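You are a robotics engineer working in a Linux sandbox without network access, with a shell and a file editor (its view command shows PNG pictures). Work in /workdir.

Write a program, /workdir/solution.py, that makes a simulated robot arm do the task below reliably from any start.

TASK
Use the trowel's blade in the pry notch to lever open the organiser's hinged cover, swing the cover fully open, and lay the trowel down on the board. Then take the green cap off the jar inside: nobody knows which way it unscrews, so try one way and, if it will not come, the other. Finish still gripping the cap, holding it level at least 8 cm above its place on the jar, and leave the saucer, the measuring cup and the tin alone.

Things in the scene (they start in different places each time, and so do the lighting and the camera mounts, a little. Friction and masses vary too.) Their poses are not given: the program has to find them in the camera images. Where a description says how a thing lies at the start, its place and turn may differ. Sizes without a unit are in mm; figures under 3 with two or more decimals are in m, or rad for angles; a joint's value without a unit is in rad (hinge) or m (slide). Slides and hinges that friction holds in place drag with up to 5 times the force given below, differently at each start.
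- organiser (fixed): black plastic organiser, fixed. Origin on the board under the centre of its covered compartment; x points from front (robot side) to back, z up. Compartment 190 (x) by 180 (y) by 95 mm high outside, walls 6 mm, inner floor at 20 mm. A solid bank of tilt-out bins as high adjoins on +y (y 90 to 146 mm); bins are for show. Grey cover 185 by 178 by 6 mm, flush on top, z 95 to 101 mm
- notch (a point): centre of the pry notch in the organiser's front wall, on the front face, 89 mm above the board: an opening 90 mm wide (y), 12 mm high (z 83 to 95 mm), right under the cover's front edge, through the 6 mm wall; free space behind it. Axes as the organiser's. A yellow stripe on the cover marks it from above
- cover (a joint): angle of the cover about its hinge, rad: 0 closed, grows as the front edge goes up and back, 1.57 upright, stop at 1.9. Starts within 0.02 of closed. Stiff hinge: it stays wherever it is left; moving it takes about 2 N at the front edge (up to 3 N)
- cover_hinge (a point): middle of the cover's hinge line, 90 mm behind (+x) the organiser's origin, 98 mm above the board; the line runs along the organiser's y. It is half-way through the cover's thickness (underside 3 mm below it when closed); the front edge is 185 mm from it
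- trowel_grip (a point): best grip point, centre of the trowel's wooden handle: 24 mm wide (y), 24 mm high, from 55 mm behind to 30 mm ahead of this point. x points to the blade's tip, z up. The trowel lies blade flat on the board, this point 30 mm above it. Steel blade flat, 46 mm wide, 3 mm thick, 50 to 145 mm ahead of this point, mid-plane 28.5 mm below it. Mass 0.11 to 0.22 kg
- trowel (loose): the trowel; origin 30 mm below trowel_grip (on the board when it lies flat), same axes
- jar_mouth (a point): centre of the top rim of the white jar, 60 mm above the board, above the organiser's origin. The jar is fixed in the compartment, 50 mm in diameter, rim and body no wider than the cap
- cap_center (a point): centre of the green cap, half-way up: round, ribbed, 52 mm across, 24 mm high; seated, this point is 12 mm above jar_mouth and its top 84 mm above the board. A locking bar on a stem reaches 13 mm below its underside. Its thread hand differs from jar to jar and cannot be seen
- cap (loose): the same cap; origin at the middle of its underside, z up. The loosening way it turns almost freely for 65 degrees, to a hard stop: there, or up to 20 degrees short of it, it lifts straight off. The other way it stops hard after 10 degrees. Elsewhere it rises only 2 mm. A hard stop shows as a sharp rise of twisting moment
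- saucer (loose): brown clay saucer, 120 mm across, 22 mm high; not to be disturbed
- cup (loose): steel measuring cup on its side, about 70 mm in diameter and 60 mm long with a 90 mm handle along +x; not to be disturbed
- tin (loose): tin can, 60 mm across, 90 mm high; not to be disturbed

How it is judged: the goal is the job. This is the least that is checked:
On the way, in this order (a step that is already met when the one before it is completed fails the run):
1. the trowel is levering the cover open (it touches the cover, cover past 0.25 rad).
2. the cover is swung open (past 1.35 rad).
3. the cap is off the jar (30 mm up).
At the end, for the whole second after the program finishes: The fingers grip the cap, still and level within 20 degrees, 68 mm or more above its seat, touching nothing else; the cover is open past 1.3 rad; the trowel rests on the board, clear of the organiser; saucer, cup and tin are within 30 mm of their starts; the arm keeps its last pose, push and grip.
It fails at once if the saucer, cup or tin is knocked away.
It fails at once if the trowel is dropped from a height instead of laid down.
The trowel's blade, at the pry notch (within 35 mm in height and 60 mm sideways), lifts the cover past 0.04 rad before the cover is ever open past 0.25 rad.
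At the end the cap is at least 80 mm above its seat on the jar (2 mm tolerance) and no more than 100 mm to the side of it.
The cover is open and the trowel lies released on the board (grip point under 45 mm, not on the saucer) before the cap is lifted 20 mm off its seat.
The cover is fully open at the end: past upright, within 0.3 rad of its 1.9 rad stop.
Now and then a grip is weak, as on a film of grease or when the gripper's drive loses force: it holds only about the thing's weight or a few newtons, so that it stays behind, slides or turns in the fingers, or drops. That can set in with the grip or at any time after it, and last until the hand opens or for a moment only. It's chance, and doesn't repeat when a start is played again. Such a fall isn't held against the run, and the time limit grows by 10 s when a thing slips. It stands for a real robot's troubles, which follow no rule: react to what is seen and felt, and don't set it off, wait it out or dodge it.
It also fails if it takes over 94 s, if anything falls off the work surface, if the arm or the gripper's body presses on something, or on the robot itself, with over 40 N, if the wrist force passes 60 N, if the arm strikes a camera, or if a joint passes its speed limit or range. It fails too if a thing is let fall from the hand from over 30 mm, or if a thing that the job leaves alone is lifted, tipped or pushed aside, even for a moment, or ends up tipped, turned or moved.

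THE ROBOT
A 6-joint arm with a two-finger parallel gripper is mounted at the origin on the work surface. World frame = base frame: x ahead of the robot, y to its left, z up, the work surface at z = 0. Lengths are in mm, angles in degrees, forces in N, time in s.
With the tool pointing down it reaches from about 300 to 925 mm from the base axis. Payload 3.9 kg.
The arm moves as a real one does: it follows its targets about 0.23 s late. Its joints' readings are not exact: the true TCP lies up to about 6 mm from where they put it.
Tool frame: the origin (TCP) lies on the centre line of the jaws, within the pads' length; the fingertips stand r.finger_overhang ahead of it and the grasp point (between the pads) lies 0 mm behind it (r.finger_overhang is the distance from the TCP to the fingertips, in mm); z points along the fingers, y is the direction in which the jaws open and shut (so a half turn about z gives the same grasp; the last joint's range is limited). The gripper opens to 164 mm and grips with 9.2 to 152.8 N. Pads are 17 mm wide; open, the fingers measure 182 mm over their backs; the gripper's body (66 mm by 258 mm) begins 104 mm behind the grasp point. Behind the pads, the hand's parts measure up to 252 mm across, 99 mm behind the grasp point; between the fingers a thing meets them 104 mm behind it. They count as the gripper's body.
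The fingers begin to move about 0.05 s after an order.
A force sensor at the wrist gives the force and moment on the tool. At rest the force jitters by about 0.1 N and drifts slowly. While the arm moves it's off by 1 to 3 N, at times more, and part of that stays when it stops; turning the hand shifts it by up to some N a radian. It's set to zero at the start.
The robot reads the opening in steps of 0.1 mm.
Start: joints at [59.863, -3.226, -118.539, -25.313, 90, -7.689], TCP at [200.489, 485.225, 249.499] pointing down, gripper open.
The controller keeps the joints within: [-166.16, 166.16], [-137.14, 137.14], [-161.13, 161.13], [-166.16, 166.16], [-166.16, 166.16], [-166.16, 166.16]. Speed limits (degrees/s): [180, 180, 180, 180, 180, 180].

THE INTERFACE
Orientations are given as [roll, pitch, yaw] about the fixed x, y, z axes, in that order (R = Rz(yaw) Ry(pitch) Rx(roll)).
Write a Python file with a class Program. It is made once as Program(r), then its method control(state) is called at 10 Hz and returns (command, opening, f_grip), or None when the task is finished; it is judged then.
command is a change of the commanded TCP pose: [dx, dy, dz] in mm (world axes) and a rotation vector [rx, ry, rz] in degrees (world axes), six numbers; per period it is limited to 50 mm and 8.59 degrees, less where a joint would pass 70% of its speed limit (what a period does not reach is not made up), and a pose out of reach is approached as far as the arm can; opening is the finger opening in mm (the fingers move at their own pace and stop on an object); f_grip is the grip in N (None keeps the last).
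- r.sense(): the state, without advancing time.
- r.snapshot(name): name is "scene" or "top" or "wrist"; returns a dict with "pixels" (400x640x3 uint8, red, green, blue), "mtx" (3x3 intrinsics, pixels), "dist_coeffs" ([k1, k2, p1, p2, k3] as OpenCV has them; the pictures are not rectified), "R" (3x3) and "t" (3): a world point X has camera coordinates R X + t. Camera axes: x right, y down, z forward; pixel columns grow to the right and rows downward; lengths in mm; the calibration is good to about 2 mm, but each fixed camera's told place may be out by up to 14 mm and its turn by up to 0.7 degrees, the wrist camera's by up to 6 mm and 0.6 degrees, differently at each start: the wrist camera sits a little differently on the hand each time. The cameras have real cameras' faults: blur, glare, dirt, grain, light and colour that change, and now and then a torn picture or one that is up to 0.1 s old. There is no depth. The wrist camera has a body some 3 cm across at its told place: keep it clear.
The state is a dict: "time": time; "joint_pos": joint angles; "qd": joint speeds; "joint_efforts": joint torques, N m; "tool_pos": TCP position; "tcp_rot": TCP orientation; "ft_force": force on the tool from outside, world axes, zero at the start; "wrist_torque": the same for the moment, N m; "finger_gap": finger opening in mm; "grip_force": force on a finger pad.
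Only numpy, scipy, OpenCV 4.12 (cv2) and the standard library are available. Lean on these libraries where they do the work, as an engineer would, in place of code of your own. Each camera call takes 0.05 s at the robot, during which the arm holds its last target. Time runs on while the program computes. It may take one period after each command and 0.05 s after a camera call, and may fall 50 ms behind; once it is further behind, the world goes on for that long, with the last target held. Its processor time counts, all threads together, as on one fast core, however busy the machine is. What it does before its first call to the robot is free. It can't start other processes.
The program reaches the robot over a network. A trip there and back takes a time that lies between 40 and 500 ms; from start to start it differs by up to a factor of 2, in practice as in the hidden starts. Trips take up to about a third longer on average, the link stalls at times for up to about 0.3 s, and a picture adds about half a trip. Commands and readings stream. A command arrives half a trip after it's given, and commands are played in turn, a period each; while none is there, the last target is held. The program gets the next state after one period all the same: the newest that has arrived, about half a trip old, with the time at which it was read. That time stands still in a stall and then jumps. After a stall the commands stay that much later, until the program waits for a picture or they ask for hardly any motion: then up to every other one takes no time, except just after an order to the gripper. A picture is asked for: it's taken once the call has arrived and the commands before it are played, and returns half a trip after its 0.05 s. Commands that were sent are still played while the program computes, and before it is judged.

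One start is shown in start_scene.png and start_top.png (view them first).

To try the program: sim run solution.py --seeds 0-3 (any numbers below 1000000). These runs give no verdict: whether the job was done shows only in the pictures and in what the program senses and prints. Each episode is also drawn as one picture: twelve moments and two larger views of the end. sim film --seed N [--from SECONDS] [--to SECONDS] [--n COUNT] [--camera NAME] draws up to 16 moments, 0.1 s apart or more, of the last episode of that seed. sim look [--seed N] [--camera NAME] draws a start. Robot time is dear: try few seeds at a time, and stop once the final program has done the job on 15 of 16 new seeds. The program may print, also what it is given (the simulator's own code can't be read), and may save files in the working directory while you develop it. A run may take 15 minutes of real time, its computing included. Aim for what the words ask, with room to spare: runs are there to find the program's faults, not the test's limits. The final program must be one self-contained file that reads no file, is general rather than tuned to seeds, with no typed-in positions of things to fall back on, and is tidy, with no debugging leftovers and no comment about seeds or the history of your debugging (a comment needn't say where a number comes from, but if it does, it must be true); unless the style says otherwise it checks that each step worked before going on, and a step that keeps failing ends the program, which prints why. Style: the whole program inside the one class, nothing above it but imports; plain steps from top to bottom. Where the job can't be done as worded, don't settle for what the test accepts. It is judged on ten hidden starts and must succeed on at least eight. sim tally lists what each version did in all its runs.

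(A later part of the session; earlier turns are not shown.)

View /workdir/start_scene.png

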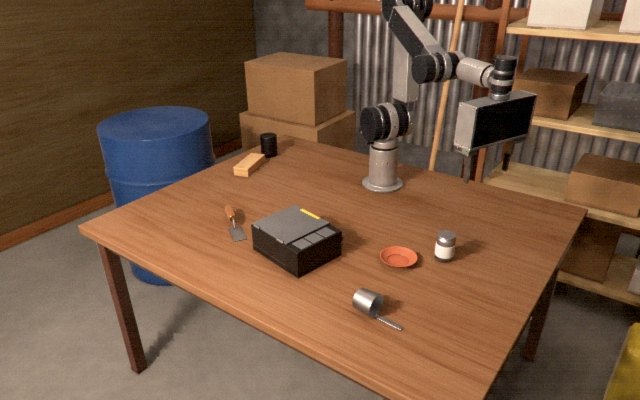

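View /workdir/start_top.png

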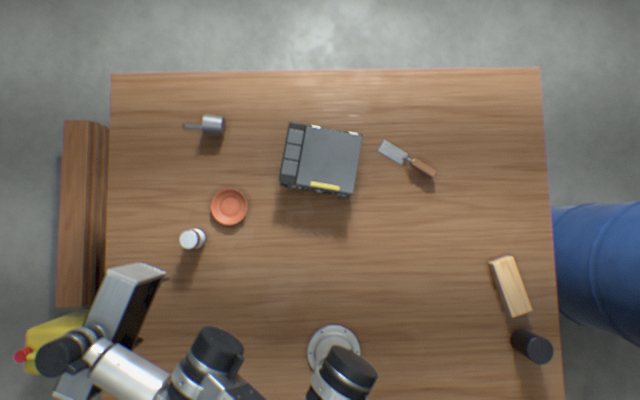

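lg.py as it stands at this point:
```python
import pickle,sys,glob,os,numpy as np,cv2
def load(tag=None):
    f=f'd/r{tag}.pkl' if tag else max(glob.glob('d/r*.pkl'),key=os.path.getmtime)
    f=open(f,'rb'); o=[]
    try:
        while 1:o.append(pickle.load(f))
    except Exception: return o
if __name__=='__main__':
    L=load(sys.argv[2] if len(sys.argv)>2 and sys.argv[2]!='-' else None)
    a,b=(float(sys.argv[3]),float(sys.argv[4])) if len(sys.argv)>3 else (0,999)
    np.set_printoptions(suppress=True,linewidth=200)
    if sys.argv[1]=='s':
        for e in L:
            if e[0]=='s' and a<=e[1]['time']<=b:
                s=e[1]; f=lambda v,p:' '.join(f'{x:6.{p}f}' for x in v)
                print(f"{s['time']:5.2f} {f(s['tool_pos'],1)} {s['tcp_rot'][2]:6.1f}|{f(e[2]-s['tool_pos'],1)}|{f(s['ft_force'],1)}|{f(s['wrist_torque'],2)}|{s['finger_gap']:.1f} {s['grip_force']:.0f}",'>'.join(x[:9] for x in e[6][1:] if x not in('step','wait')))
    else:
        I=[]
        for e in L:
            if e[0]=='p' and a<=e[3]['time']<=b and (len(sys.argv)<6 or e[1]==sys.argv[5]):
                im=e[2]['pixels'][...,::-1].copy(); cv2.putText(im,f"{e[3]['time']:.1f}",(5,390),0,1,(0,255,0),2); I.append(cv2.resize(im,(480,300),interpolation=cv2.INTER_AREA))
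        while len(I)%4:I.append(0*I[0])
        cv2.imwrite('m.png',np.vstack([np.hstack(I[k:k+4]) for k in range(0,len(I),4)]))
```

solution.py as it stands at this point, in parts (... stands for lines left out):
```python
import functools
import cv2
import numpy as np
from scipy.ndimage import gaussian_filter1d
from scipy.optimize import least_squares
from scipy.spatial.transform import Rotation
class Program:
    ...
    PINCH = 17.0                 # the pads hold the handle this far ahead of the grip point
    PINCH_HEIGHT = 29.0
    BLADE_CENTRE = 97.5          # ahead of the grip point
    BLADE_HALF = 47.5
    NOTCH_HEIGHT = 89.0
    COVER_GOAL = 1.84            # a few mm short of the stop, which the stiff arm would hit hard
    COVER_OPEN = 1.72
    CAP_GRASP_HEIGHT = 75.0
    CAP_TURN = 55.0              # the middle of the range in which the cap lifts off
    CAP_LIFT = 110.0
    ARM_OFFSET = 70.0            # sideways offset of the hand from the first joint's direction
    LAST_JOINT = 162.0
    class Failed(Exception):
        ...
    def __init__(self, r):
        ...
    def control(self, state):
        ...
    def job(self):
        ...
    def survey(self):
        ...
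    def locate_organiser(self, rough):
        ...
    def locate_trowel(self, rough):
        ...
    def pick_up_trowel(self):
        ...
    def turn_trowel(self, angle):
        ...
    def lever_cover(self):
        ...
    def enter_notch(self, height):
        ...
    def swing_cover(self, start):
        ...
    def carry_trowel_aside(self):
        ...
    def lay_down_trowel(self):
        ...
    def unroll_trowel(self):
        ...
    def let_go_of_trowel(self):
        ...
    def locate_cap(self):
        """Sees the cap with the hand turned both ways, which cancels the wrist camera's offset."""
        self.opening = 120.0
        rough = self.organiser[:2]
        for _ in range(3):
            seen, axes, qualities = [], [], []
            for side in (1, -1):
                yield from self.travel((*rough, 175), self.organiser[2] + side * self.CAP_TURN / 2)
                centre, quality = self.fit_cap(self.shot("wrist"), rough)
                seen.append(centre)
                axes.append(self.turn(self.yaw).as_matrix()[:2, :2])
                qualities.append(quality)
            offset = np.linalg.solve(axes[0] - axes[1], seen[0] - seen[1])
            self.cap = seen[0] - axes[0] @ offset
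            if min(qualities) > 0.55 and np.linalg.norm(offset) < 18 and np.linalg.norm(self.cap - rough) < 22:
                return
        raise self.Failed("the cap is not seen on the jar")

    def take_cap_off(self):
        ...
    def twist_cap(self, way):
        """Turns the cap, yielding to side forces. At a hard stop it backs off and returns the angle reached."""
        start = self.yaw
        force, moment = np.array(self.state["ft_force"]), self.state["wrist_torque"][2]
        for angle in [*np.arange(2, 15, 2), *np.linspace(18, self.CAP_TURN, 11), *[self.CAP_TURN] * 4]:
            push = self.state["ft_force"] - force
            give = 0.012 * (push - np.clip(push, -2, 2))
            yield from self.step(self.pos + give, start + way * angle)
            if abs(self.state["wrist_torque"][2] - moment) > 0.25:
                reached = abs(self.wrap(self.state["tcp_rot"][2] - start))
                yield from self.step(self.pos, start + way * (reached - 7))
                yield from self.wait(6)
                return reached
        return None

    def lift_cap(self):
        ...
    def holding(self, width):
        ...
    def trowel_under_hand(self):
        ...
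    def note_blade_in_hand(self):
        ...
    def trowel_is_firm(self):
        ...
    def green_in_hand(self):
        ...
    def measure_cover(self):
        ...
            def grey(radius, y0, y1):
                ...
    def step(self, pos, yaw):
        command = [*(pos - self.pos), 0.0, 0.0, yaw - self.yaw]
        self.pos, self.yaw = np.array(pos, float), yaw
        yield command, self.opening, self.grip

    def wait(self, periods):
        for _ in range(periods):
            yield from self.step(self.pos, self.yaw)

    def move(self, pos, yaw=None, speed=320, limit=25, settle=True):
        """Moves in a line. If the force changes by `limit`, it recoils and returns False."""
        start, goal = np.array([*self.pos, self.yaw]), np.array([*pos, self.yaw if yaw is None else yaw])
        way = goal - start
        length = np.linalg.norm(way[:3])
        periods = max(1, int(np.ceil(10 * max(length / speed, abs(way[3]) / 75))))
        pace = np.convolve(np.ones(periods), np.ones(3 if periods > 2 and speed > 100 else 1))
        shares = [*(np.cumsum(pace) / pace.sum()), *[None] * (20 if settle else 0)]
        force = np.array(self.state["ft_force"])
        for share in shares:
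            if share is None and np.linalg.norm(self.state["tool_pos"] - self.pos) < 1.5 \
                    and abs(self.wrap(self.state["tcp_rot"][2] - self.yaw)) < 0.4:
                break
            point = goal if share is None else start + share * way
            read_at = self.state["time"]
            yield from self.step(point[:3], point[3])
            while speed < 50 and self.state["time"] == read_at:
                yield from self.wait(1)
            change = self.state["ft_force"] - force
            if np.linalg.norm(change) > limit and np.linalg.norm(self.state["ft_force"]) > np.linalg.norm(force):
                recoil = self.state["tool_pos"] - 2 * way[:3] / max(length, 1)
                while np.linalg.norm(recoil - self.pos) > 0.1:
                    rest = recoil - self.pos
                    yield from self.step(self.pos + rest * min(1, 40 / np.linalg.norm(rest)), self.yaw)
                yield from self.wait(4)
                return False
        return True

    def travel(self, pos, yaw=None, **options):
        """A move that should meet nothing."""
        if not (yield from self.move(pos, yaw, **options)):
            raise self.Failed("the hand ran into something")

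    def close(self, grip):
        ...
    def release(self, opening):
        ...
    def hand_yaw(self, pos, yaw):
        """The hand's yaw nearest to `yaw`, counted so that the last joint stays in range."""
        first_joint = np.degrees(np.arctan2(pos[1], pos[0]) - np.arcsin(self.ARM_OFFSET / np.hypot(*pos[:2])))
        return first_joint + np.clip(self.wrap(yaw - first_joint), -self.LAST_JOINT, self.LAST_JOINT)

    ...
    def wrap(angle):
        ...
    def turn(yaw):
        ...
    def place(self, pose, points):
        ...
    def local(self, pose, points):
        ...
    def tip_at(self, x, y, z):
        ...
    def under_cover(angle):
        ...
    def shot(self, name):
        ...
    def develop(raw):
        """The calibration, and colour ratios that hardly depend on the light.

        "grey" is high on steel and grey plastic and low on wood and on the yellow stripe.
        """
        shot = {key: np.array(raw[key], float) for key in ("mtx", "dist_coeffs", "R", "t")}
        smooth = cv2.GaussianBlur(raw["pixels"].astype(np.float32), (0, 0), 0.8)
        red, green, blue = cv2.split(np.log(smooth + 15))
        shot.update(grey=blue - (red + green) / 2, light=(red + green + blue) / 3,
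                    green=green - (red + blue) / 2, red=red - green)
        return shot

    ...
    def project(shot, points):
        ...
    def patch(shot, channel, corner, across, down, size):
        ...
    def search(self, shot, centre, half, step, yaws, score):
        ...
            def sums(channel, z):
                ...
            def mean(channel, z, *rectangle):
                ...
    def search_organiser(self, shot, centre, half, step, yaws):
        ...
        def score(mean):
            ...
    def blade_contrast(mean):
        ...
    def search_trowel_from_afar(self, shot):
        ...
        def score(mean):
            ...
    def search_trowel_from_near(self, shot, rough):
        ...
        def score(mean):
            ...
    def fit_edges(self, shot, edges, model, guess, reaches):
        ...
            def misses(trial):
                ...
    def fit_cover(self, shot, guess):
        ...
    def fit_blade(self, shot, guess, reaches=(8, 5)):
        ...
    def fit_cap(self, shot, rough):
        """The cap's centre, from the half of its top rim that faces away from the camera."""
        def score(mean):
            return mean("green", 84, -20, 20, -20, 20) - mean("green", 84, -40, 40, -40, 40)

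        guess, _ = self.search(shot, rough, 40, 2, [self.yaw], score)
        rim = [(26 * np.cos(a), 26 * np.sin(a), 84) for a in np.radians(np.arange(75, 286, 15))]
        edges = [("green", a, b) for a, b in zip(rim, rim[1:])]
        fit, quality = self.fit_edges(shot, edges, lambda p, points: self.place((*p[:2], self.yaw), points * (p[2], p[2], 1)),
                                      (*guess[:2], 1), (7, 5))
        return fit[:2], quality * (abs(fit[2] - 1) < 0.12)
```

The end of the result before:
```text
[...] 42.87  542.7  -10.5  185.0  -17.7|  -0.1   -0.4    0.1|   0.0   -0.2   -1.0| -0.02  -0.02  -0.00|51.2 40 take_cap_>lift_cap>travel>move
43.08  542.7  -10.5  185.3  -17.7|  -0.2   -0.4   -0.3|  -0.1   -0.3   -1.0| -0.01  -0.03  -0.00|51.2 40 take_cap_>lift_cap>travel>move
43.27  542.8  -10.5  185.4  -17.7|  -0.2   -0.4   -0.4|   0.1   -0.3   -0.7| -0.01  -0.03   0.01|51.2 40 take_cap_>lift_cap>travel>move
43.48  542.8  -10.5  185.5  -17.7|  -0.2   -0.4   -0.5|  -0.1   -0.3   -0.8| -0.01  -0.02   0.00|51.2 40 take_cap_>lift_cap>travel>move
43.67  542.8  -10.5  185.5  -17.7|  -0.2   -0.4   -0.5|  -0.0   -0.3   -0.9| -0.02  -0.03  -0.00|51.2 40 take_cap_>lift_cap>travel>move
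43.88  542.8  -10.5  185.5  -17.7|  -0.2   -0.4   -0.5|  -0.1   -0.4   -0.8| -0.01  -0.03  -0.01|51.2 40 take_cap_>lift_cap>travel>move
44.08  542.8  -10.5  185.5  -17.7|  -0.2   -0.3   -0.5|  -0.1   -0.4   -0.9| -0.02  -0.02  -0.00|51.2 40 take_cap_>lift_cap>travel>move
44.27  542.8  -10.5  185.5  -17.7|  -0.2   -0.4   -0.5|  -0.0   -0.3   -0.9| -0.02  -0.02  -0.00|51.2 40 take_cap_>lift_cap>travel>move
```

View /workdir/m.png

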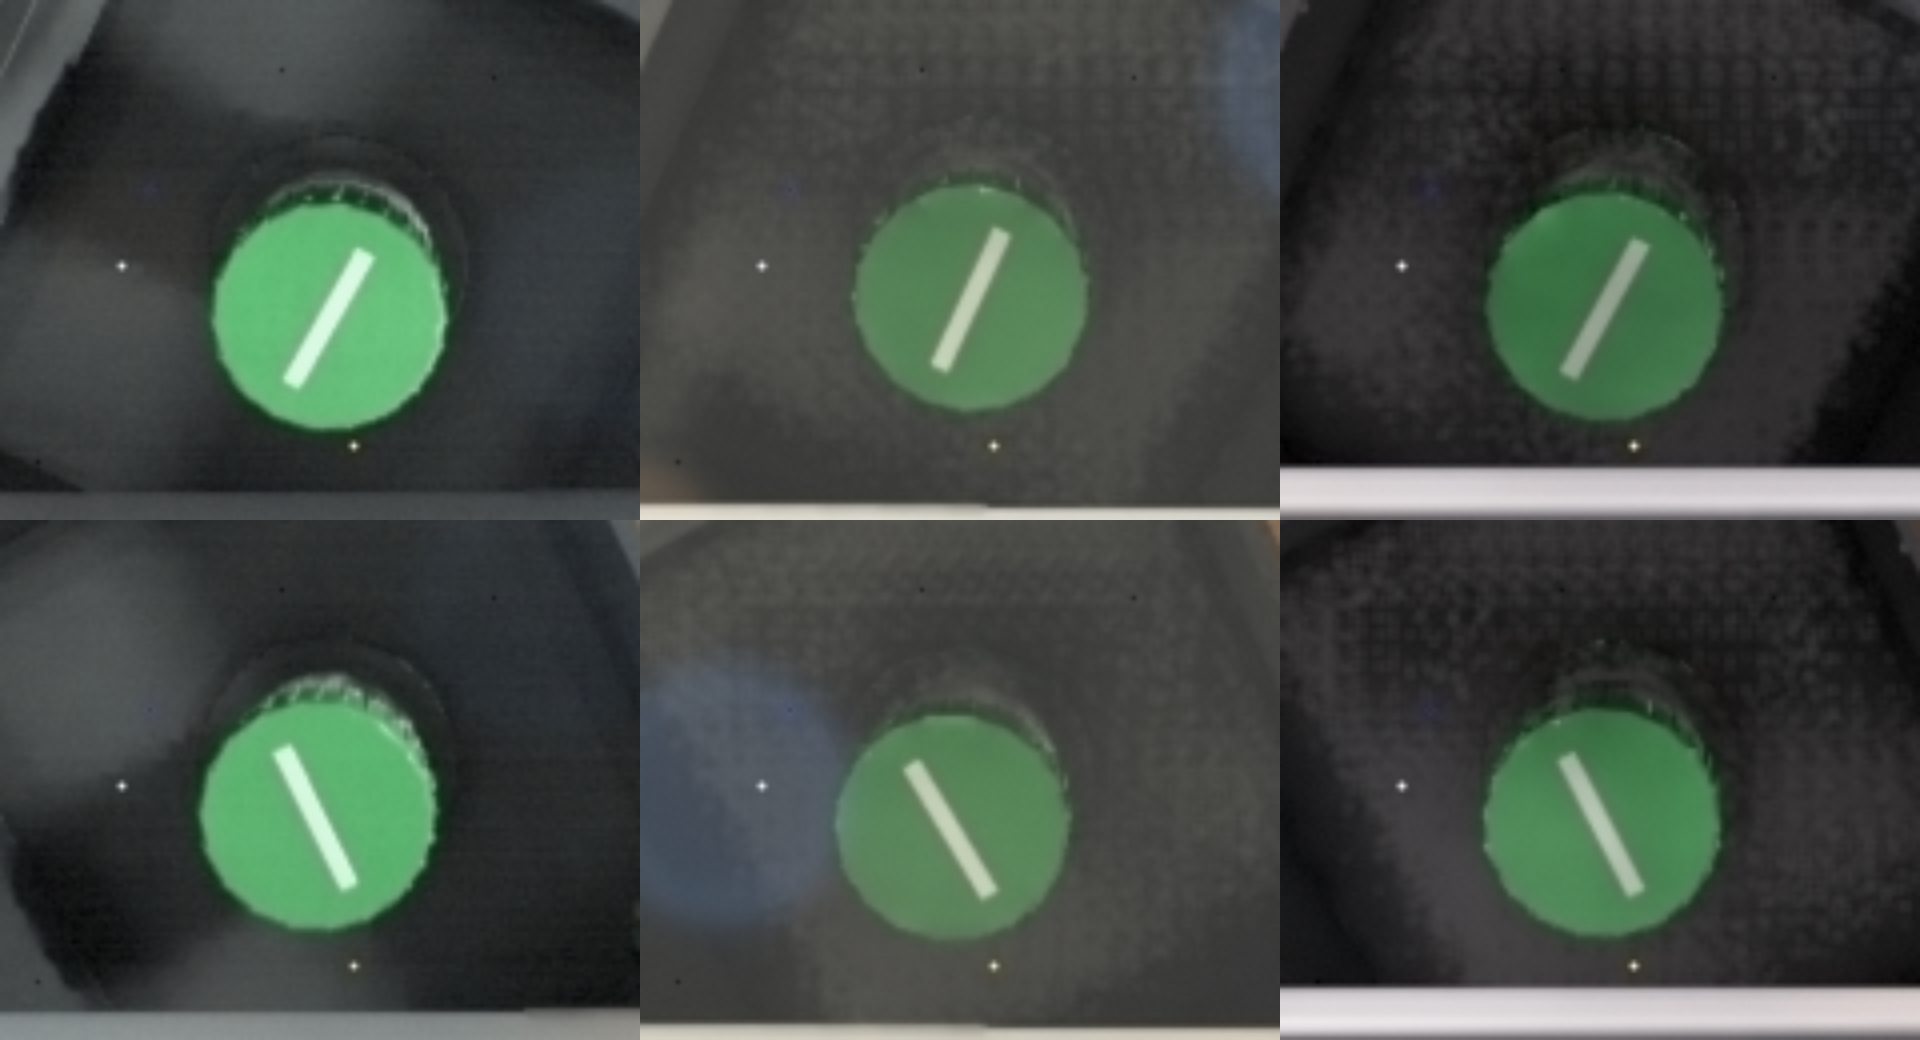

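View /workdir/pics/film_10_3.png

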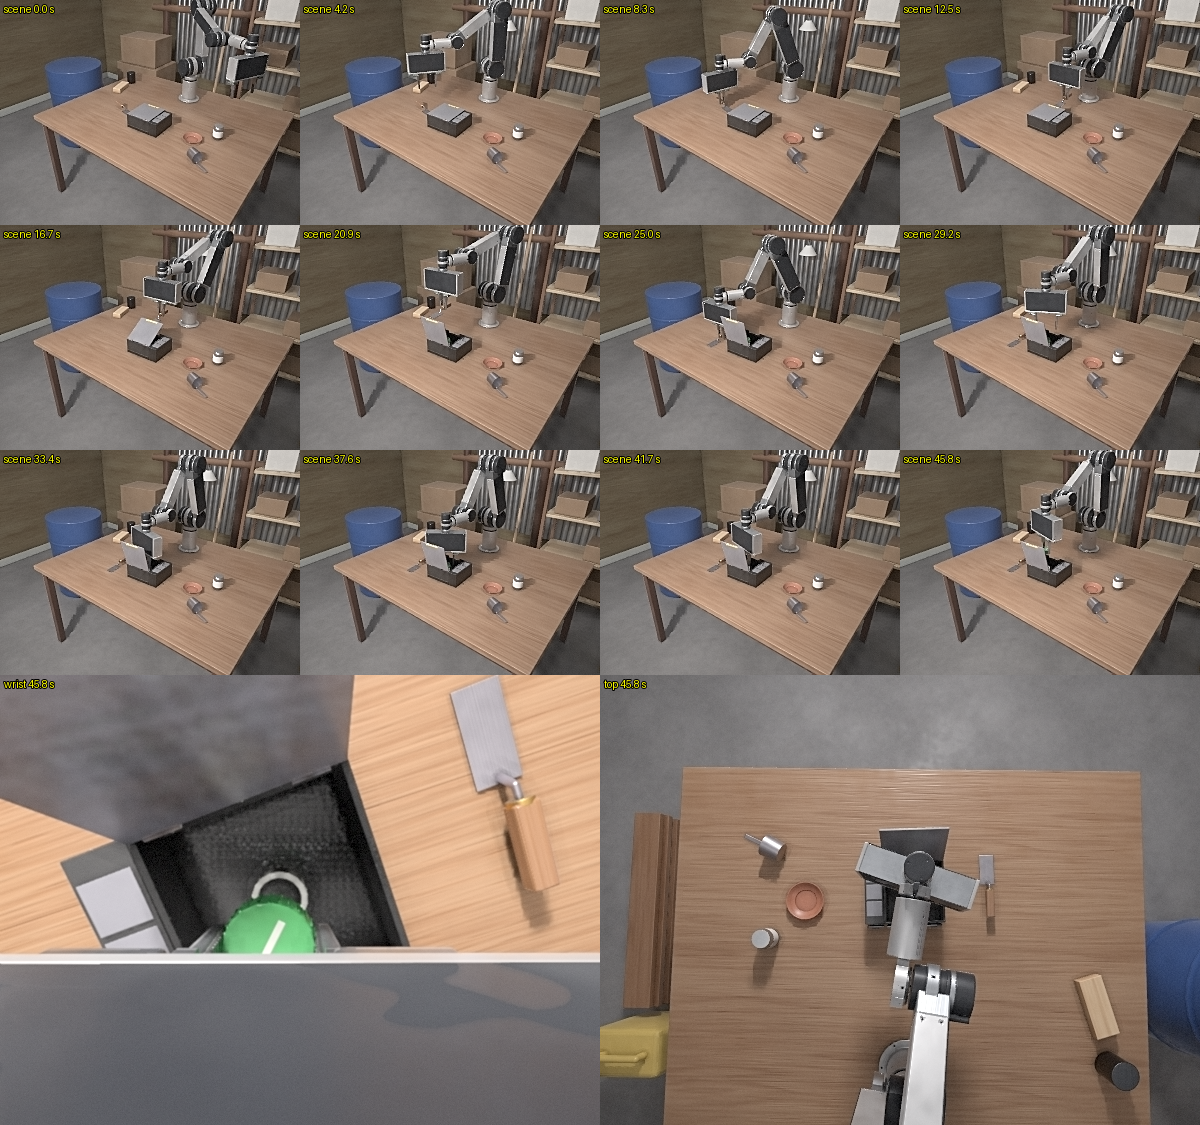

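```bash
cd /workdir; python3 - <<'E'
s=open('solution.py').read()
def rep(a,b):
    global s
    assert a in s,a
    s=s.replace(a,b)
rep('''        command = [*(pos - self.pos), 0.0, 0.0, yaw - self.yaw]
        self.pos, self.yaw = np.array(pos, float), yaw
        yield command, self.opening, self.grip
''','''        """Commands a pose, in as many periods as the controller's limits need."""
        command = np.array([*(pos - self.pos), 0.0, 0.0, yaw - self.yaw])
        periods = 1 + int(max(np.linalg.norm(command[:3]) / 40, abs(command[5]) / 8.5))
        self.pos, self.yaw = np.array(pos, float), yaw
        for _ in range(periods):
            yield command / periods, self.opening, self.grip
''')
a=s.index("    def move(self"); b=s.index("    def travel(self")
s=s[:a]+'''    def move(self, pos, yaw=None, speed=320, limit=25, settle=True):
        """Moves in a line. Returns False if it is out of reach, or, recoiling, if the force grows by `limit`."""
        start, goal = np.array([*self.pos, self.yaw]), np.array([*pos, self.yaw if yaw is None else yaw])
        way = goal - start
        length = np.linalg.norm(way[:3])
        last_joint = abs(way[3]) + 1.5 * abs(self.first_joint(goal) - self.first_joint(start))
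        periods = 1 + int(10 * max(length / speed, abs(way[3]) / 75, last_joint / 110))
        pace = np.convolve(np.ones(periods), np.ones(3 if periods > 2 and speed > 100 else 1))
        shares = [*(np.cumsum(pace) / pace.sum()), *[1.0] * (20 if settle else 0)]
        force = np.array(self.state["ft_force"])
        for count, share in enumerate(shares, 1):
            point = start + share * way
            read_at = self.state["time"]
            yield from self.step(point[:3], point[3])
            while speed < 50 and self.state["time"] == read_at:    # no creeping on while the link stalls
                yield from self.wait(1)
            felt = self.state["ft_force"]
            if np.linalg.norm(felt - force) > limit and np.linalg.norm(felt) > np.linalg.norm(force):
                yield from self.step(self.state["tool_pos"] - 2 * way[:3] / max(length, 1), self.yaw - self.yaw_lag())
                yield from self.wait(4)
                return False
            arrived = np.linalg.norm(self.state["tool_pos"] - self.pos) < 1.5 and abs(self.yaw_lag()) < 0.4
            if count >= len(pace) and (arrived or not settle):
                return True
        self.pos, self.yaw = np.array(self.state["tool_pos"]), self.yaw - self.yaw_lag()
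        return np.linalg.norm(self.pos - goal[:3]) < 6

'''+s[b:]
rep('''        first_joint = np.degrees(np.arctan2(pos[1], pos[0]) - np.arcsin(self.ARM_OFFSET / np.hypot(*pos[:2])))
        return first_joint + np.clip(self.wrap(yaw - first_joint), -self.LAST_JOINT, self.LAST_JOINT)
''','''        base = self.first_joint(pos)
        return base + np.clip(self.wrap(yaw - base), -self.LAST_JOINT, self.LAST_JOINT)

    def first_joint(self, pos):
        return np.degrees(np.arctan2(pos[1], pos[0]) - np.arcsin(self.ARM_OFFSET / np.hypot(*pos[:2])))

    def yaw_lag(self):
        return self.wrap(self.yaw - self.state["tcp_rot"][2])
''')
rep('raise self.Failed("the hand ran into something")','raise self.Failed("the hand cannot get to where it has to go")')
rep('''        shot.update(grey=blue - (red + green) / 2, light=(red + green + blue) / 3,
                    green=green - (red + blue) / 2, red=red - green)''','''        shot.update(grey=blue - (red + green) / 2, light=(red + green + blue) / 3, red=red - green,
                    green=smooth @ np.float32([-0.005, 0.01, -0.005]))''')
rep("quality * (abs(fit[2] - 1) < 0.12)","quality * (0.88 < fit[2] < 1.2)")
rep("(*rough, 175)","(*rough, 190)")
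rep("start + way * (reached - 7)","start + way * (reached - 8)")
open('solution.py','w').write(s)
E
cat > inject.py <<'E'


_Log = Program
class Program(_Log):
    """Test wrapper: minimum grip force from a chosen step until the hand opens."""
    _left = None; _on = False; _n = 0
    def control(self, state):
        if self._left is None: self._left = list(PLAN)
        if self._on and HIDE and state['grip_force'] > 1: state = dict(state, grip_force=self.grip)
        out = super().control(state)
        if out is None: return out
        if self._left and not self._on:
            name, after = self._left[0]
            self._n = self._n + 1 if name in self._where() else 0
            if self._n > after: self._on = True; self._left.pop(0); self._n = 0; self._p('INJECT', name)
        if self._on and out[1] > 30: self._on = False
        return (out[0], out[1], 9.2) if self._on else out
E
(cat solution.py tail.py inject.py; echo "PLAN=[('lever_cover',8)]; HIDE=True") > dev.py; sim run dev.py --seeds 1 | grep -v search_;  python3 lg.py p
```

View /workdir/m.png

```text
seed 1: ran (72.23 s, 0.14 s of it while the program computed)
  peaks (forces smoothed over 0.04 s; joint_speed as a share of its limit): {'wrist_N': 7.84, 'joint_speed': 0.57}
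  printed:
    tag 94570187
      2.6 fit_cover [562.81 137.3   13.44] 1.0
      5.4 fit_blade [ 387.7  -316.49  107.15    1.02    1.03] 1.0
      7.9 fit_blade [ 385.32 -315.91  105.87    1.02    1.02] 1.0
      8.9 fit_blade [ 385.24 -315.93  106.02    1.02    1.02] 1.0
      8.9 trowel_is_firm 1.0
      9.8 INJECT lever_cover
     11.6 fit_blade [ 384.7  -317.99  106.92    0.98    1.01] 1.0
     11.6 fit_blade [ 384.71 -317.98  107.      0.98    1.01] 1.0
     11.6 fit_blade [ 384.71 -317.98  107.      0.98    1.01] 1.0
     11.6 trowel_is_firm 0.0
    The trowel slipped on the way to the organiser
     14.2 fit_blade [ 384.71 -318.08  106.89    0.98    1.01] 1.0
     14.2 fit_blade [ 384.7  -318.01  106.86    0.98    1.01] 1.0
     14.2 fit_blade [ 384.7  -318.01  106.86    0.98    1.01] 1.0
     14.2 trowel_is_firm 0.0
     19.4 fit_blade [ 578.7  -100.54   13.7     1.02    1.05] 1.0
     19.4 measure_cover 0.0
    The cover is only at 0.00 rad: trying again
     22.2 fit_blade [579.09 -99.66  11.28   1.02   1.04] 1.0
     23.1 fit_blade [579.03 -99.54  11.18   1.02   1.05] 1.0
     23.1 trowel_is_firm 1.0
     25.1 fit_blade [574.36 -97.75  13.34   0.97   1.  ] 1.0
     25.1 fit_blade [574.42 -97.74  13.34   0.97   1.  ] 1.0
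     25.1 fit_blade [574.42 -97.74  13.34   0.97   1.  ] 1.0
     25.1 trowel_is_firm 0.0
    The trowel slipped on the way to the organiser
     27.5 fit_blade [574.33 -97.71  13.32   0.97   1.  ] 1.0
     27.5 fit_blade [574.29 -97.72  13.27   0.97   1.  ] 1.0
     27.5 fit_blade [574.29 -97.72  13.27   0.97   1.  ] 1.0
     27.5 trowel_is_firm 0.0
     32.8 fit_blade [ 576.99 -100.87   13.74    1.02    1.05] 1.0
     32.8 measure_cover 0.0
    The cover is only at 0.00 rad: trying again
     35.6 fit_blade [ 577.17 -100.07   11.36    1.02    1.04] 1.0
     36.5 fit_blade [ 577.23 -100.01   11.28    1.01    1.05] 1.0
     36.5 trowel_is_firm 1.0
     38.5 fit_blade [ 577.51 -100.24   11.28    1.01    1.04] 1.0
     38.5 trowel_is_firm 1.0
     50.4 fit_blade [ 577.32 -100.17   11.25    1.01    1.04] 1.0
     50.4 trowel_is_firm 1.0
     55.1 fit_blade [687.59 -79.4   10.15   1.02   1.05] 1.0
     55.1 measure_cover 1.86
     56.9 fit_cap [561.82 133.5 ] 1.0
     58.5 fit_cap [564.68 138.11] 1.0
    The cap does not come: gripping it anew
     68.4 green_in_hand 0.36
     70.7 green_in_hand 0.38
    Done: the cover is open, the trowel is down and the cap is off
seed 1 drawn, picture: /workdir/pics/film_11_1.png
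1 run
```

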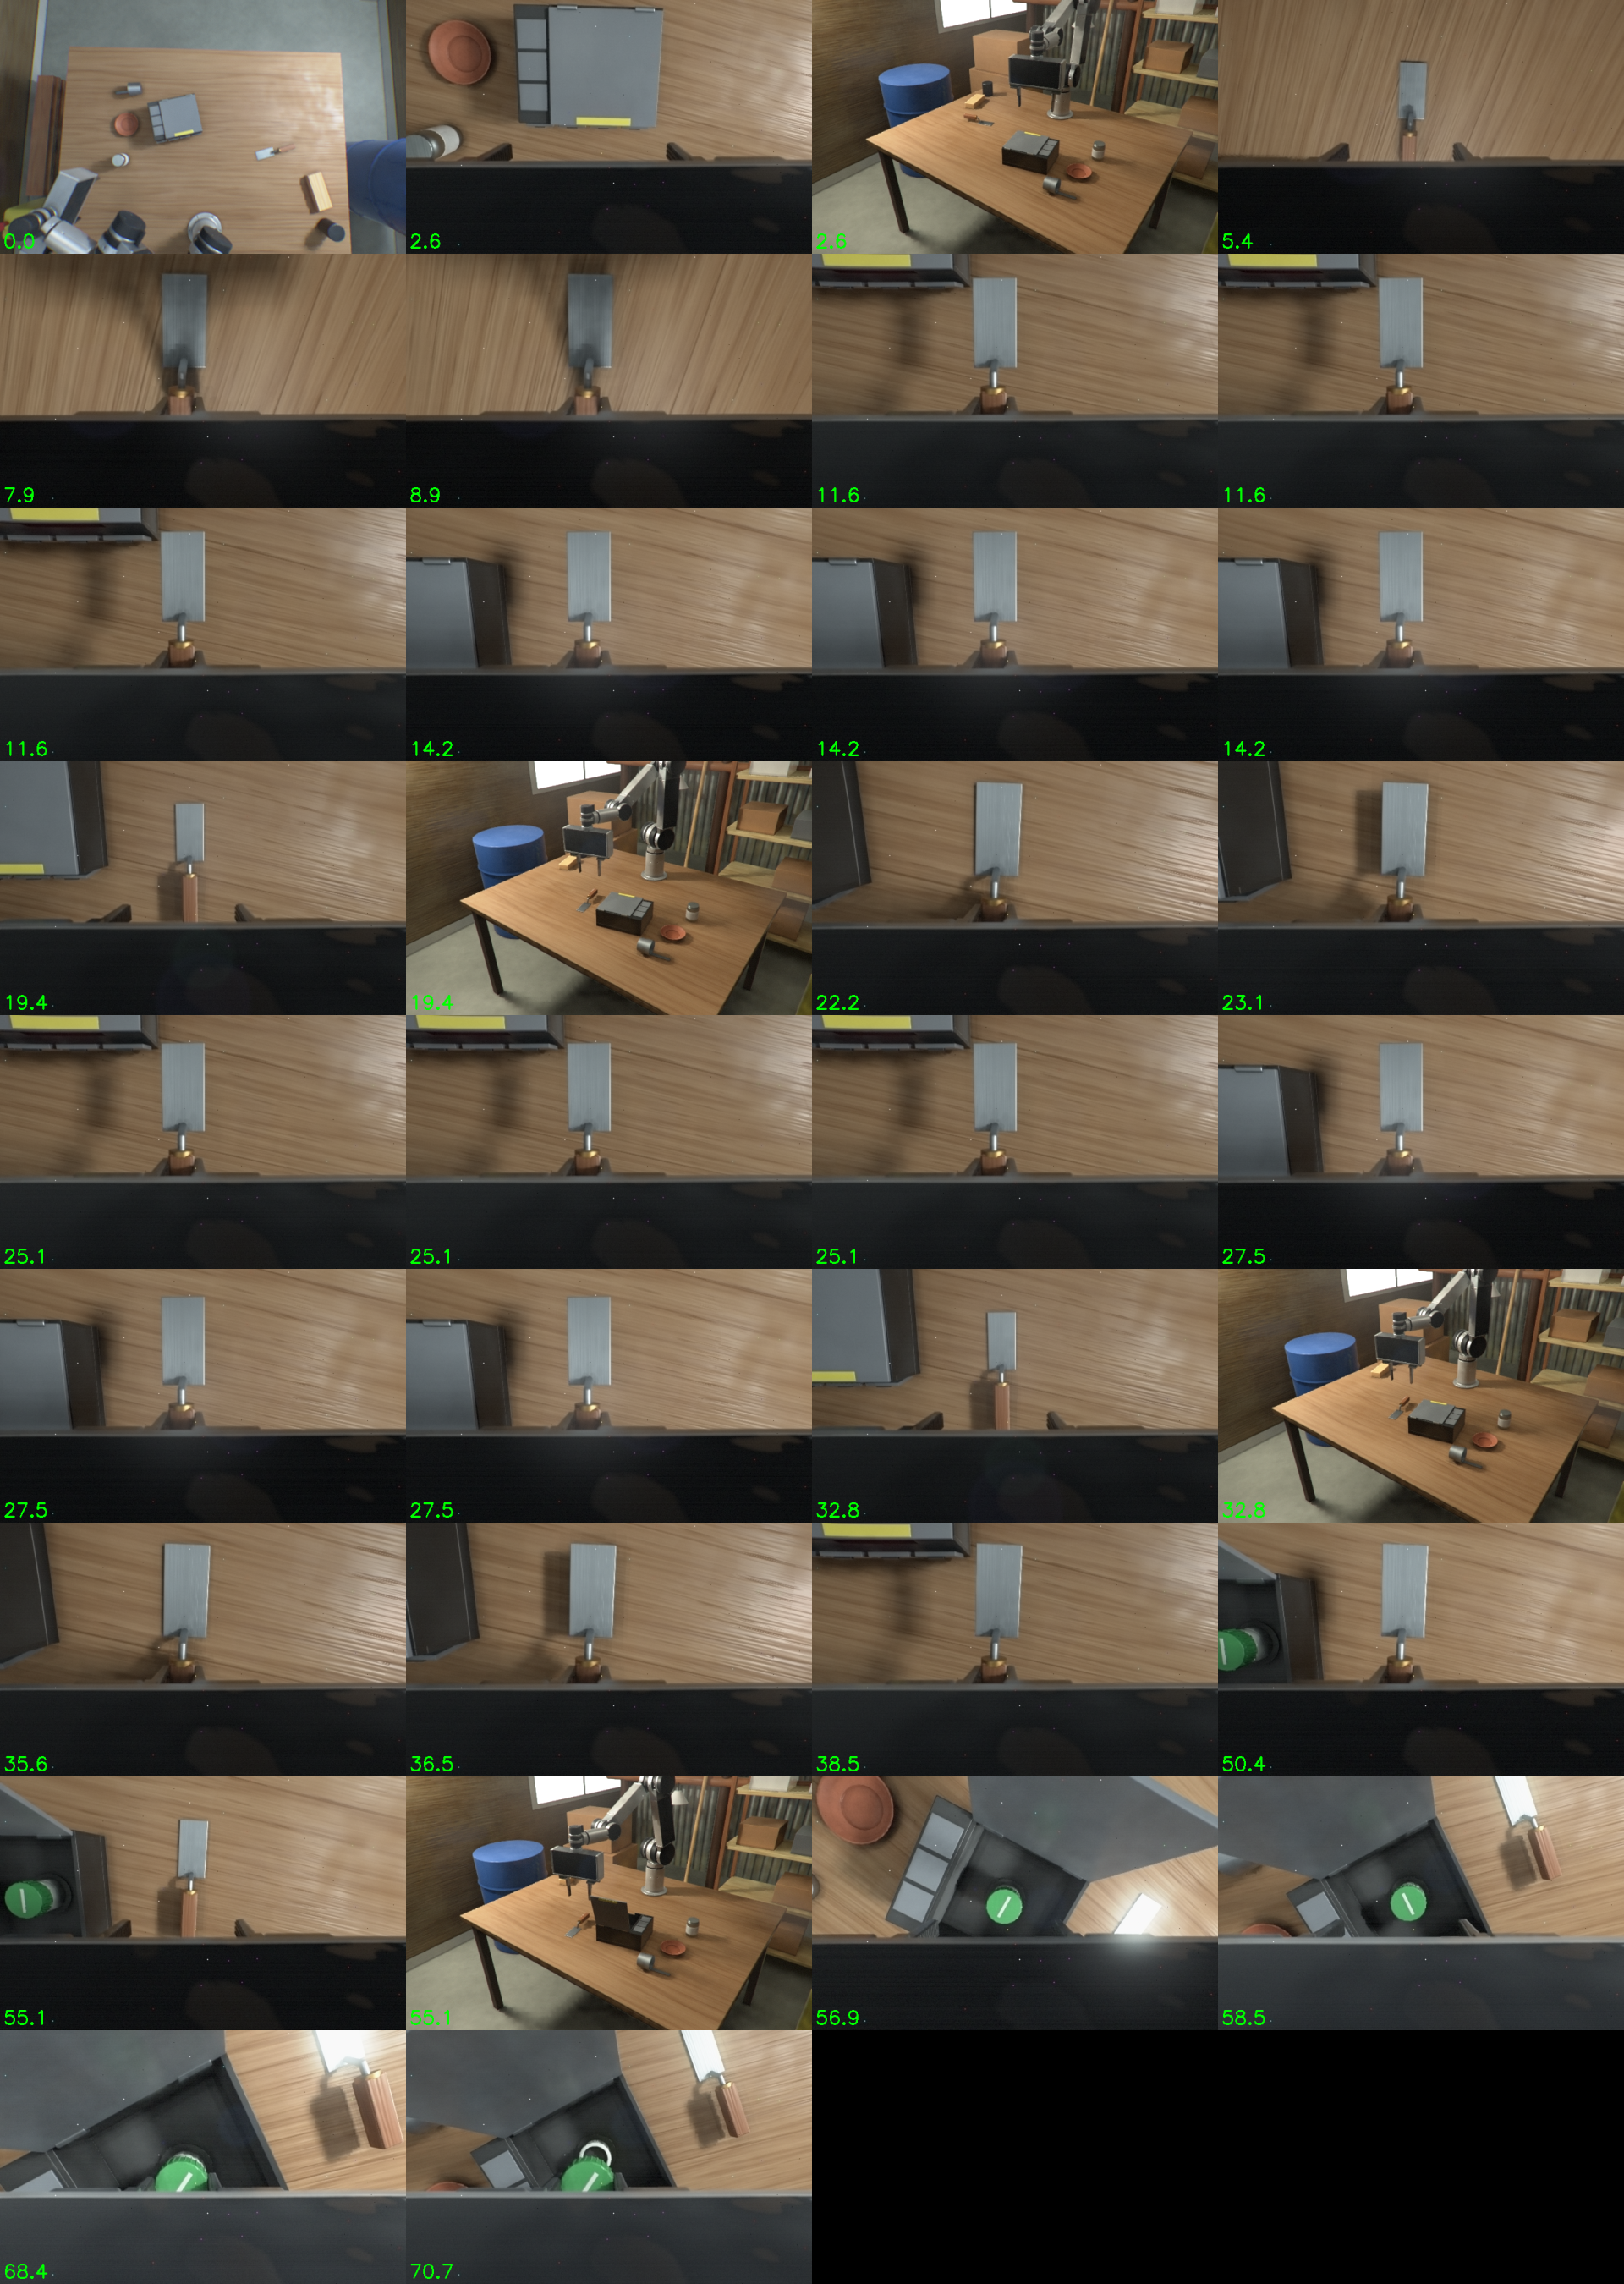

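```bash
cd /workdir; python3 lg.py s - 21 26 | cut -c1-140;python3 lg.py s - 34.8 37 | cut -c1-140; python3 lg.py s - 7 10.5 | cut -c1-140|awk 'NR%2'; python3 - <<'E'
from lg import *
L=[e for e in load() if e[0]=='p' and e[1]=='wrist']
T=[min(L,key=lambda e:abs(e[3]['time']-t)) for t in (8.9,23.1,25.1,36.5)]
cv2.imwrite('m.png',np.hstack([cv2.resize(e[2]['pixels'][140:270,235:345,::-1],None,fx=4.3,fy=4.3,interpolation=cv2.INTER_CUBIC) for e in T])*1.6)
E
```

View /workdir/m.png

```text
21.09  500.9 -119.4   45.5   13.7|  -0.4   -0.2  -16.5|  -0.4   -0.5    0.0| -0.01  -0.03  -0.02|58.0 0 pick_up_t>move
21.18  500.9 -119.4   40.3   13.7|  -0.4   -0.2  -11.3|  -0.4    0.1   -0.9| -0.03  -0.03  -0.01|58.0 0 pick_up_t>move
21.29  500.7 -119.3   34.6   13.7|  -0.2   -0.3   -5.6|  -0.2    0.6   -0.7| -0.03  -0.02   0.01|58.0 0 pick_up_t>move
21.38  500.6 -119.3   31.8   13.7|  -0.1   -0.3   -2.8|  -0.6   -0.2   -0.3| -0.01  -0.02   0.01|58.0 0 pick_up_t>move
21.49  500.7 -119.3   30.4   13.7|  -0.2   -0.3   -1.4|  -0.7    0.1   -0.0| -0.02  -0.03  -0.00|58.0 0 pick_up_t>close
21.58  500.7 -119.3   30.0   13.7|  -0.2   -0.3   -1.0|  -0.5    0.1    0.2| -0.00  -0.04  -0.01|58.0 0 pick_up_t>close
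21.68  500.7 -119.3   29.7   13.7|  -0.3   -0.3   -0.7|  -0.4    0.1    0.4| -0.02  -0.03  -0.01|52.0 0 pick_up_t>close
21.78  500.8 -119.3   29.6   13.7|  -0.3   -0.3   -0.6|  -0.5    0.2    0.3| -0.02  -0.02  -0.00|38.3 0 pick_up_t>close
21.88  500.7 -119.3   29.6   13.7|  -0.2   -0.3   -0.6|  -1.3   -4.0    1.1| -0.85   0.00  -0.15|23.9 81 pick_up_t>close
21.98  500.8 -119.2   29.5   13.7|  -0.3   -0.4   -0.5|  -1.0    0.5    1.3|  0.12   0.06   0.04|23.3 148 pick_up_t>close
22.08  500.8 -119.2   29.5   13.7|  -0.3   -0.4   -0.5|  -1.2    0.4    1.7|  0.09   0.12   0.03|23.3 148 pick_up_t>close
22.19  500.8 -119.2   29.6   13.7|  -0.3   -0.4    6.9|  -1.2    0.3    1.9|  0.07   0.11   0.03|23.3 148 pick_up_t>move
22.44  500.8 -119.2   29.5   13.7|  -0.3   -0.4   14.5|  -1.3    0.2    2.5|  0.04   0.13   0.01|23.3 148 pick_up_t>move
22.54  500.5 -119.1   29.7   13.7|  -0.0   -0.5   21.8|  -0.2    0.0   -1.7| -0.03  -0.04   0.01|23.3 148 pick_up_t>move
22.64  499.2 -118.6   32.2   13.7|   1.3   -1.0   26.8|  -1.4   -0.4   -2.2| -0.02   0.14   0.02|23.3 148 pick_up_t>move
22.74  499.6 -118.8   38.3   13.7|   0.9   -0.8   20.7|  -0.3   -0.5   -2.1| -0.04   0.05  -0.01|23.3 148 pick_up_t>move
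22.84  500.2 -119.0   45.6   13.7|   0.3   -0.6   13.4|  -0.3    0.5   -1.5| -0.03   0.06   0.01|23.3 148 pick_up_t>move
22.94  500.7 -119.2   52.6   13.7|  -0.2   -0.4    6.4|  -0.3    0.5   -0.2| -0.04   0.05   0.03|23.3 148 pick_up_t>move
23.04  500.8 -119.2   56.6   13.7|  -0.3   -0.4    2.4|  -0.6    0.3   -1.3| -0.04   0.06   0.02|23.3 148 pick_up_t>move
23.14  500.7 -119.2   58.2   13.7|  -0.2   -0.4   10.2|  -0.6    0.2   -1.6| -0.03   0.08   0.00|23.3 148 lever_cov>move
23.39  500.7 -119.2   59.2   13.7|  -0.2   -0.4   28.1|  -0.5    0.1   -1.7| -0.03   0.07   0.02|23.3 148 lever_cov>move
23.49  500.5 -119.1   60.0   13.7|   0.0   -0.5   55.6|  -0.5   -0.3   -3.1| -0.03   0.08   0.02|23.3 148 lever_cov>move
23.59  500.4 -119.1   65.2   13.7|   0.1   -0.5   69.4|  -0.8    0.0   -3.0| -0.03   0.08   0.00|23.3 148 lever_cov>move
23.69  500.6 -119.2   77.5   13.7|  -0.1   -0.4   66.5|  -0.3    0.3   -4.0| -0.03   0.07   0.01|23.3 148 lever_cov>move
23.80  501.5 -119.5   98.6   13.7|  -9.8    4.4   45.5|   0.2   -1.3   -1.2| -0.06  -0.06   0.01|23.8 35 lever_cov>move
23.90  501.9 -119.7  117.8   13.7| -27.8   13.4   26.2|  -0.7   -0.3    0.1| -0.07   0.05  -0.02|23.2 150 lever_cov>move
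23.99  501.2 -119.5  131.0   13.7| -53.7   26.4   13.0|   1.4    1.2    0.2| -0.09  -0.06   0.00|23.2 150 lever_cov>move
24.09  497.0 -117.5  139.7   13.7| -75.9   37.8    4.4|   1.0   -0.7   -0.5| -0.14  -0.16  -0.00|23.2 150 lever_cov>move
24.19  486.1 -112.1  143.8   13.7| -91.5   45.6    0.2|   1.6   -1.4   -0.1| -0.14  -0.17   0.00|23.2 150 lever_cov>move
24.29  467.7 -102.7  145.6   13.6| -90.7   45.2   -1.6|   2.1   -0.6   -0.9| -0.10  -0.06  -0.00|23.2 150 lever_cov>move
24.39  444.8  -91.1  146.7   13.6| -76.7   38.0   -2.6|  -0.4   -1.3   -2.3| -0.06   0.02   0.01|23.2 150 lever_cov>move
24.49  420.4  -78.7  147.2   13.6| -52.3   25.6   -3.2|   0.4    0.8   -2.0|  0.01   0.16   0.00|23.2 150 lever_cov>move
24.60  397.5  -67.2  147.2   13.5| -29.3   14.1   -3.1|  -2.6    0.7   -2.0|  0.06   0.26   0.01|23.2 150 lever_cov>move
24.70  382.9  -59.9  146.7   13.5| -14.7    6.8   -2.7|  -2.1    2.0   -2.1|  0.08   0.29   0.02|23.2 150 lever_cov>move
24.79  375.7  -56.4  146.3   13.5|  -7.5    3.3   -2.2|  -1.0    0.6   -2.2|  0.04   0.19   0.00|23.2 150 lever_cov>move
24.90  371.6  -54.4  145.6   13.5|  -3.4    1.3   -1.5|  -0.4    0.1   -2.1| -0.01   0.12  -0.01|23.2 150 lever_cov>move
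24.99  370.0  -53.7  145.1   13.4|  -1.8    0.5   -1.1|  -0.1    0.0   -2.1| -0.02   0.09  -0.01|23.2 150 lever_cov>move
25.09  369.1  -53.3  144.8   13.4|   1.0   -8.0   -0.8|   0.0    0.1   -1.6| -0.04   0.08   0.01|23.2 150 carry_tro>move
25.64  368.4  -52.9  144.5   13.4|   5.6  -24.6   -0.5|  -0.1    0.2   -1.6| -0.02   0.06  -0.01|23.2 150 carry_tro>move
25.73  368.3  -53.2  144.5   13.4|  11.4  -48.6   -0.4|   0.3    0.6   -0.8|  0.06  -0.01   0.00|23.2 150 carry_tro>move
25.84  368.7  -57.9  143.7   13.5|  16.9  -68.2    0.4|  -0.6    2.0   -1.8|  0.15   0.15   0.01|23.2 150 carry_tro>move
25.93  371.6  -67.6  144.1   13.5|  17.8  -74.7   -0.0|  -0.4    2.0   -1.4|  0.17   0.11   0.00|23.2 150 carry_tro>move
34.88  499.0 -119.7   30.5   13.7|  -0.2   -0.3   -1.5|  -0.3   -0.3   -0.3| -0.02  -0.02  -0.00|58.0 0 pick_up_t>move
34.98  499.0 -119.6   29.9   13.7|  -0.3   -0.3   -0.9|  -0.4   -0.1    0.2| -0.03  -0.02   0.00|58.0 0 pick_up_t>close
35.09  499.1 -119.6   29.7   13.7|  -0.3   -0.3   -0.7|  -0.4   -0.1    0.3| -0.02  -0.03  -0.01|58.0 0 pick_up_t>close
35.18  499.0 -119.6   29.6   13.7|  -0.2   -0.4   -0.6|  -0.5   -0.1    0.3| -0.02  -0.04   0.01|52.0 0 pick_up_t>close
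35.28  499.0 -119.6   29.5   13.7|  -0.2   -0.3   -0.5|  -0.5   -0.0    0.3| -0.02  -0.02   0.01|38.3 0 pick_up_t>close
35.39  499.1 -119.7   29.6   13.7|  -0.3   -0.3   -0.6|   0.6    2.9    0.5|  0.87  -0.07   0.29|23.4 148 pick_up_t>close
35.49  499.0 -119.7   29.5   13.7|  -0.2   -0.3   -0.5|  -0.7    0.2    0.9|  0.13   0.02   0.03|23.3 148 pick_up_t>close
35.58  499.0 -119.7   29.5   13.7|  -0.2   -0.3    7.0|  -0.7    0.3    0.9|  0.12   0.04   0.02|23.3 148 pick_up_t>move
35.84  499.0 -119.7   29.5   13.7|  -0.2   -0.3   14.5|  -1.2    0.2    1.8|  0.08   0.11   0.02|23.3 148 pick_up_t>move
35.94  498.8 -119.6   29.7   13.7|   0.0   -0.4   21.8|  -0.2   -0.1   -1.3| -0.03  -0.05   0.00|23.3 148 pick_up_t>move
36.04  497.5 -119.1   32.3   13.7|   1.3   -0.9   26.7|  -1.2    0.2   -2.6| -0.00   0.13   0.02|23.3 148 pick_up_t>move
36.14  497.9 -119.3   38.3   13.7|   0.9   -0.7   20.7|  -0.5    0.0   -1.8| -0.04   0.06   0.00|23.3 148 pick_up_t>move
36.24  498.5 -119.5   45.6   13.7|   0.3   -0.5   13.4|  -0.7    0.3   -1.9| -0.04   0.06   0.02|23.3 148 pick_up_t>move
36.35  499.0 -119.7   53.1   13.7|  -0.2   -0.3    5.9|  -0.0   -0.6   -0.9| -0.03   0.05   0.02|23.3 148 pick_up_t>move
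36.44  499.1 -119.7   56.6   13.7|  -0.3   -0.3    2.4|  -0.8   -0.4   -1.1| -0.04   0.06   0.00|23.3 148 pick_up_t>move
36.54  499.0 -119.6   58.2   13.7|  -0.2   -0.3   10.2|  -0.5    0.2   -1.7| -0.03   0.07   0.01|23.3 148 lever_cov>move
36.78  498.9 -119.7   59.2   13.7|  -0.1   -0.3   28.1|  -0.3   -0.2   -1.9| -0.04   0.06   0.00|23.3 148 lever_cov>move
36.88  498.8 -119.6   60.1   13.7|   0.0   -0.4   55.6|  -0.9   -0.6   -3.0| -0.04   0.06   0.01|23.3 148 lever_cov>move
36.98  498.6 -119.5   65.2   13.7|   0.2   -0.4   69.3|  -1.2    0.3   -3.1| -0.03   0.08   0.01|23.3 148 lever_cov>move
 7.01  411.8 -393.2   39.9  107.2|  -0.3   -0.3  -10.9|   0.2    0.5    0.0| -0.01  -0.02  -0.02|58.0 0 pick_up_t>move
 7.22  411.6 -393.0   31.5  107.2|  -0.2   -0.5   -2.5|   0.3    0.6   -0.5| -0.01  -0.03  -0.00|58.0 0 pick_up_t>move
 7.42  411.7 -393.1   29.9  107.2|  -0.3   -0.3   -0.9|   0.1    0.4    0.1| -0.02  -0.01  -0.01|58.0 0 pick_up_t>close
 7.61  411.7 -393.1   29.6  107.1|  -0.3   -0.3   -0.6|   0.1    0.5    0.1| -0.02  -0.01  -0.00|37.1 0 pick_up_t>close
 7.81  411.7 -393.2   29.6  107.1|  -0.2   -0.3   -0.6|  -0.1    0.6    0.9|  0.03   0.06   0.02|23.2 149 pick_up_t>close
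 8.16  411.7 -393.2   29.5  107.1|  -0.2   -0.3   14.5|  -0.2    0.3    1.9| -0.02   0.09   0.02|23.2 149 pick_up_t>move
 8.37  410.7 -391.9   32.5  107.1|   0.8   -1.5   26.5|  -0.4    0.7   -2.3| -0.07  -0.02   0.00|23.2 149 pick_up_t>move
 8.56  411.3 -392.6   45.5  107.1|   0.2   -0.8   13.5|   0.1    0.9   -2.0| -0.13  -0.05   0.00|23.2 149 pick_up_t>move
 8.76  411.7 -393.2   56.5  107.1|  -0.2   -0.3    2.5|   0.7    0.6   -1.4| -0.12  -0.06   0.00|23.2 149 pick_up_t>move
 9.10  411.6 -393.0   59.2  107.1|  -0.1   -0.4   28.1|   0.2    0.6   -1.8| -0.10  -0.05  -0.01|23.2 149 lever_cov>move
 9.30  411.3 -392.8   65.2  107.1|   0.1   -0.6   69.4|   0.6    1.4   -3.6| -0.11  -0.03  -0.00|23.2 149 lever_cov>move
 9.50  412.0 -393.5   96.5  107.1|  -1.7    8.8   47.5|   0.2    0.4   -2.5| -0.13  -0.06   0.00|23.2 149 lever_cov>move
 9.70  412.1 -393.6  130.9  107.0|  -7.4   52.5   13.1|   0.9   -0.7    0.6| -0.26  -0.04   0.00|23.2 149 lever_cov>move
 9.91  410.1 -377.6  143.7  102.3| -12.2   88.9    0.3|  -0.4   -1.5   -1.3| -0.37   0.24   0.12|24.0 150 lever_cov>move
10.10  405.1 -337.6  145.4   91.5| -13.9  101.1   -1.3|   2.2   -0.2   -1.6| -0.18  -0.04  -0.00|24.0 150 lever_cov>move
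10.30  399.0 -287.2  145.9   77.7| -14.6  103.0   -1.8|   2.7   -1.4   -1.5| -0.12   0.01  -0.01|24.0 150 lever_cov>move
10.50  392.9 -235.3  146.3   63.4| -15.3  103.5   -2.2|   1.5   -0.3   -2.3| -0.11   0.01   0.00|24.0 150 lever_cov>move
[ WARN:0@0.062] global loadsave.cpp:1063 imwrite_ Unsupported depth image for selected encoder is fallbacked to CV_8U.
```

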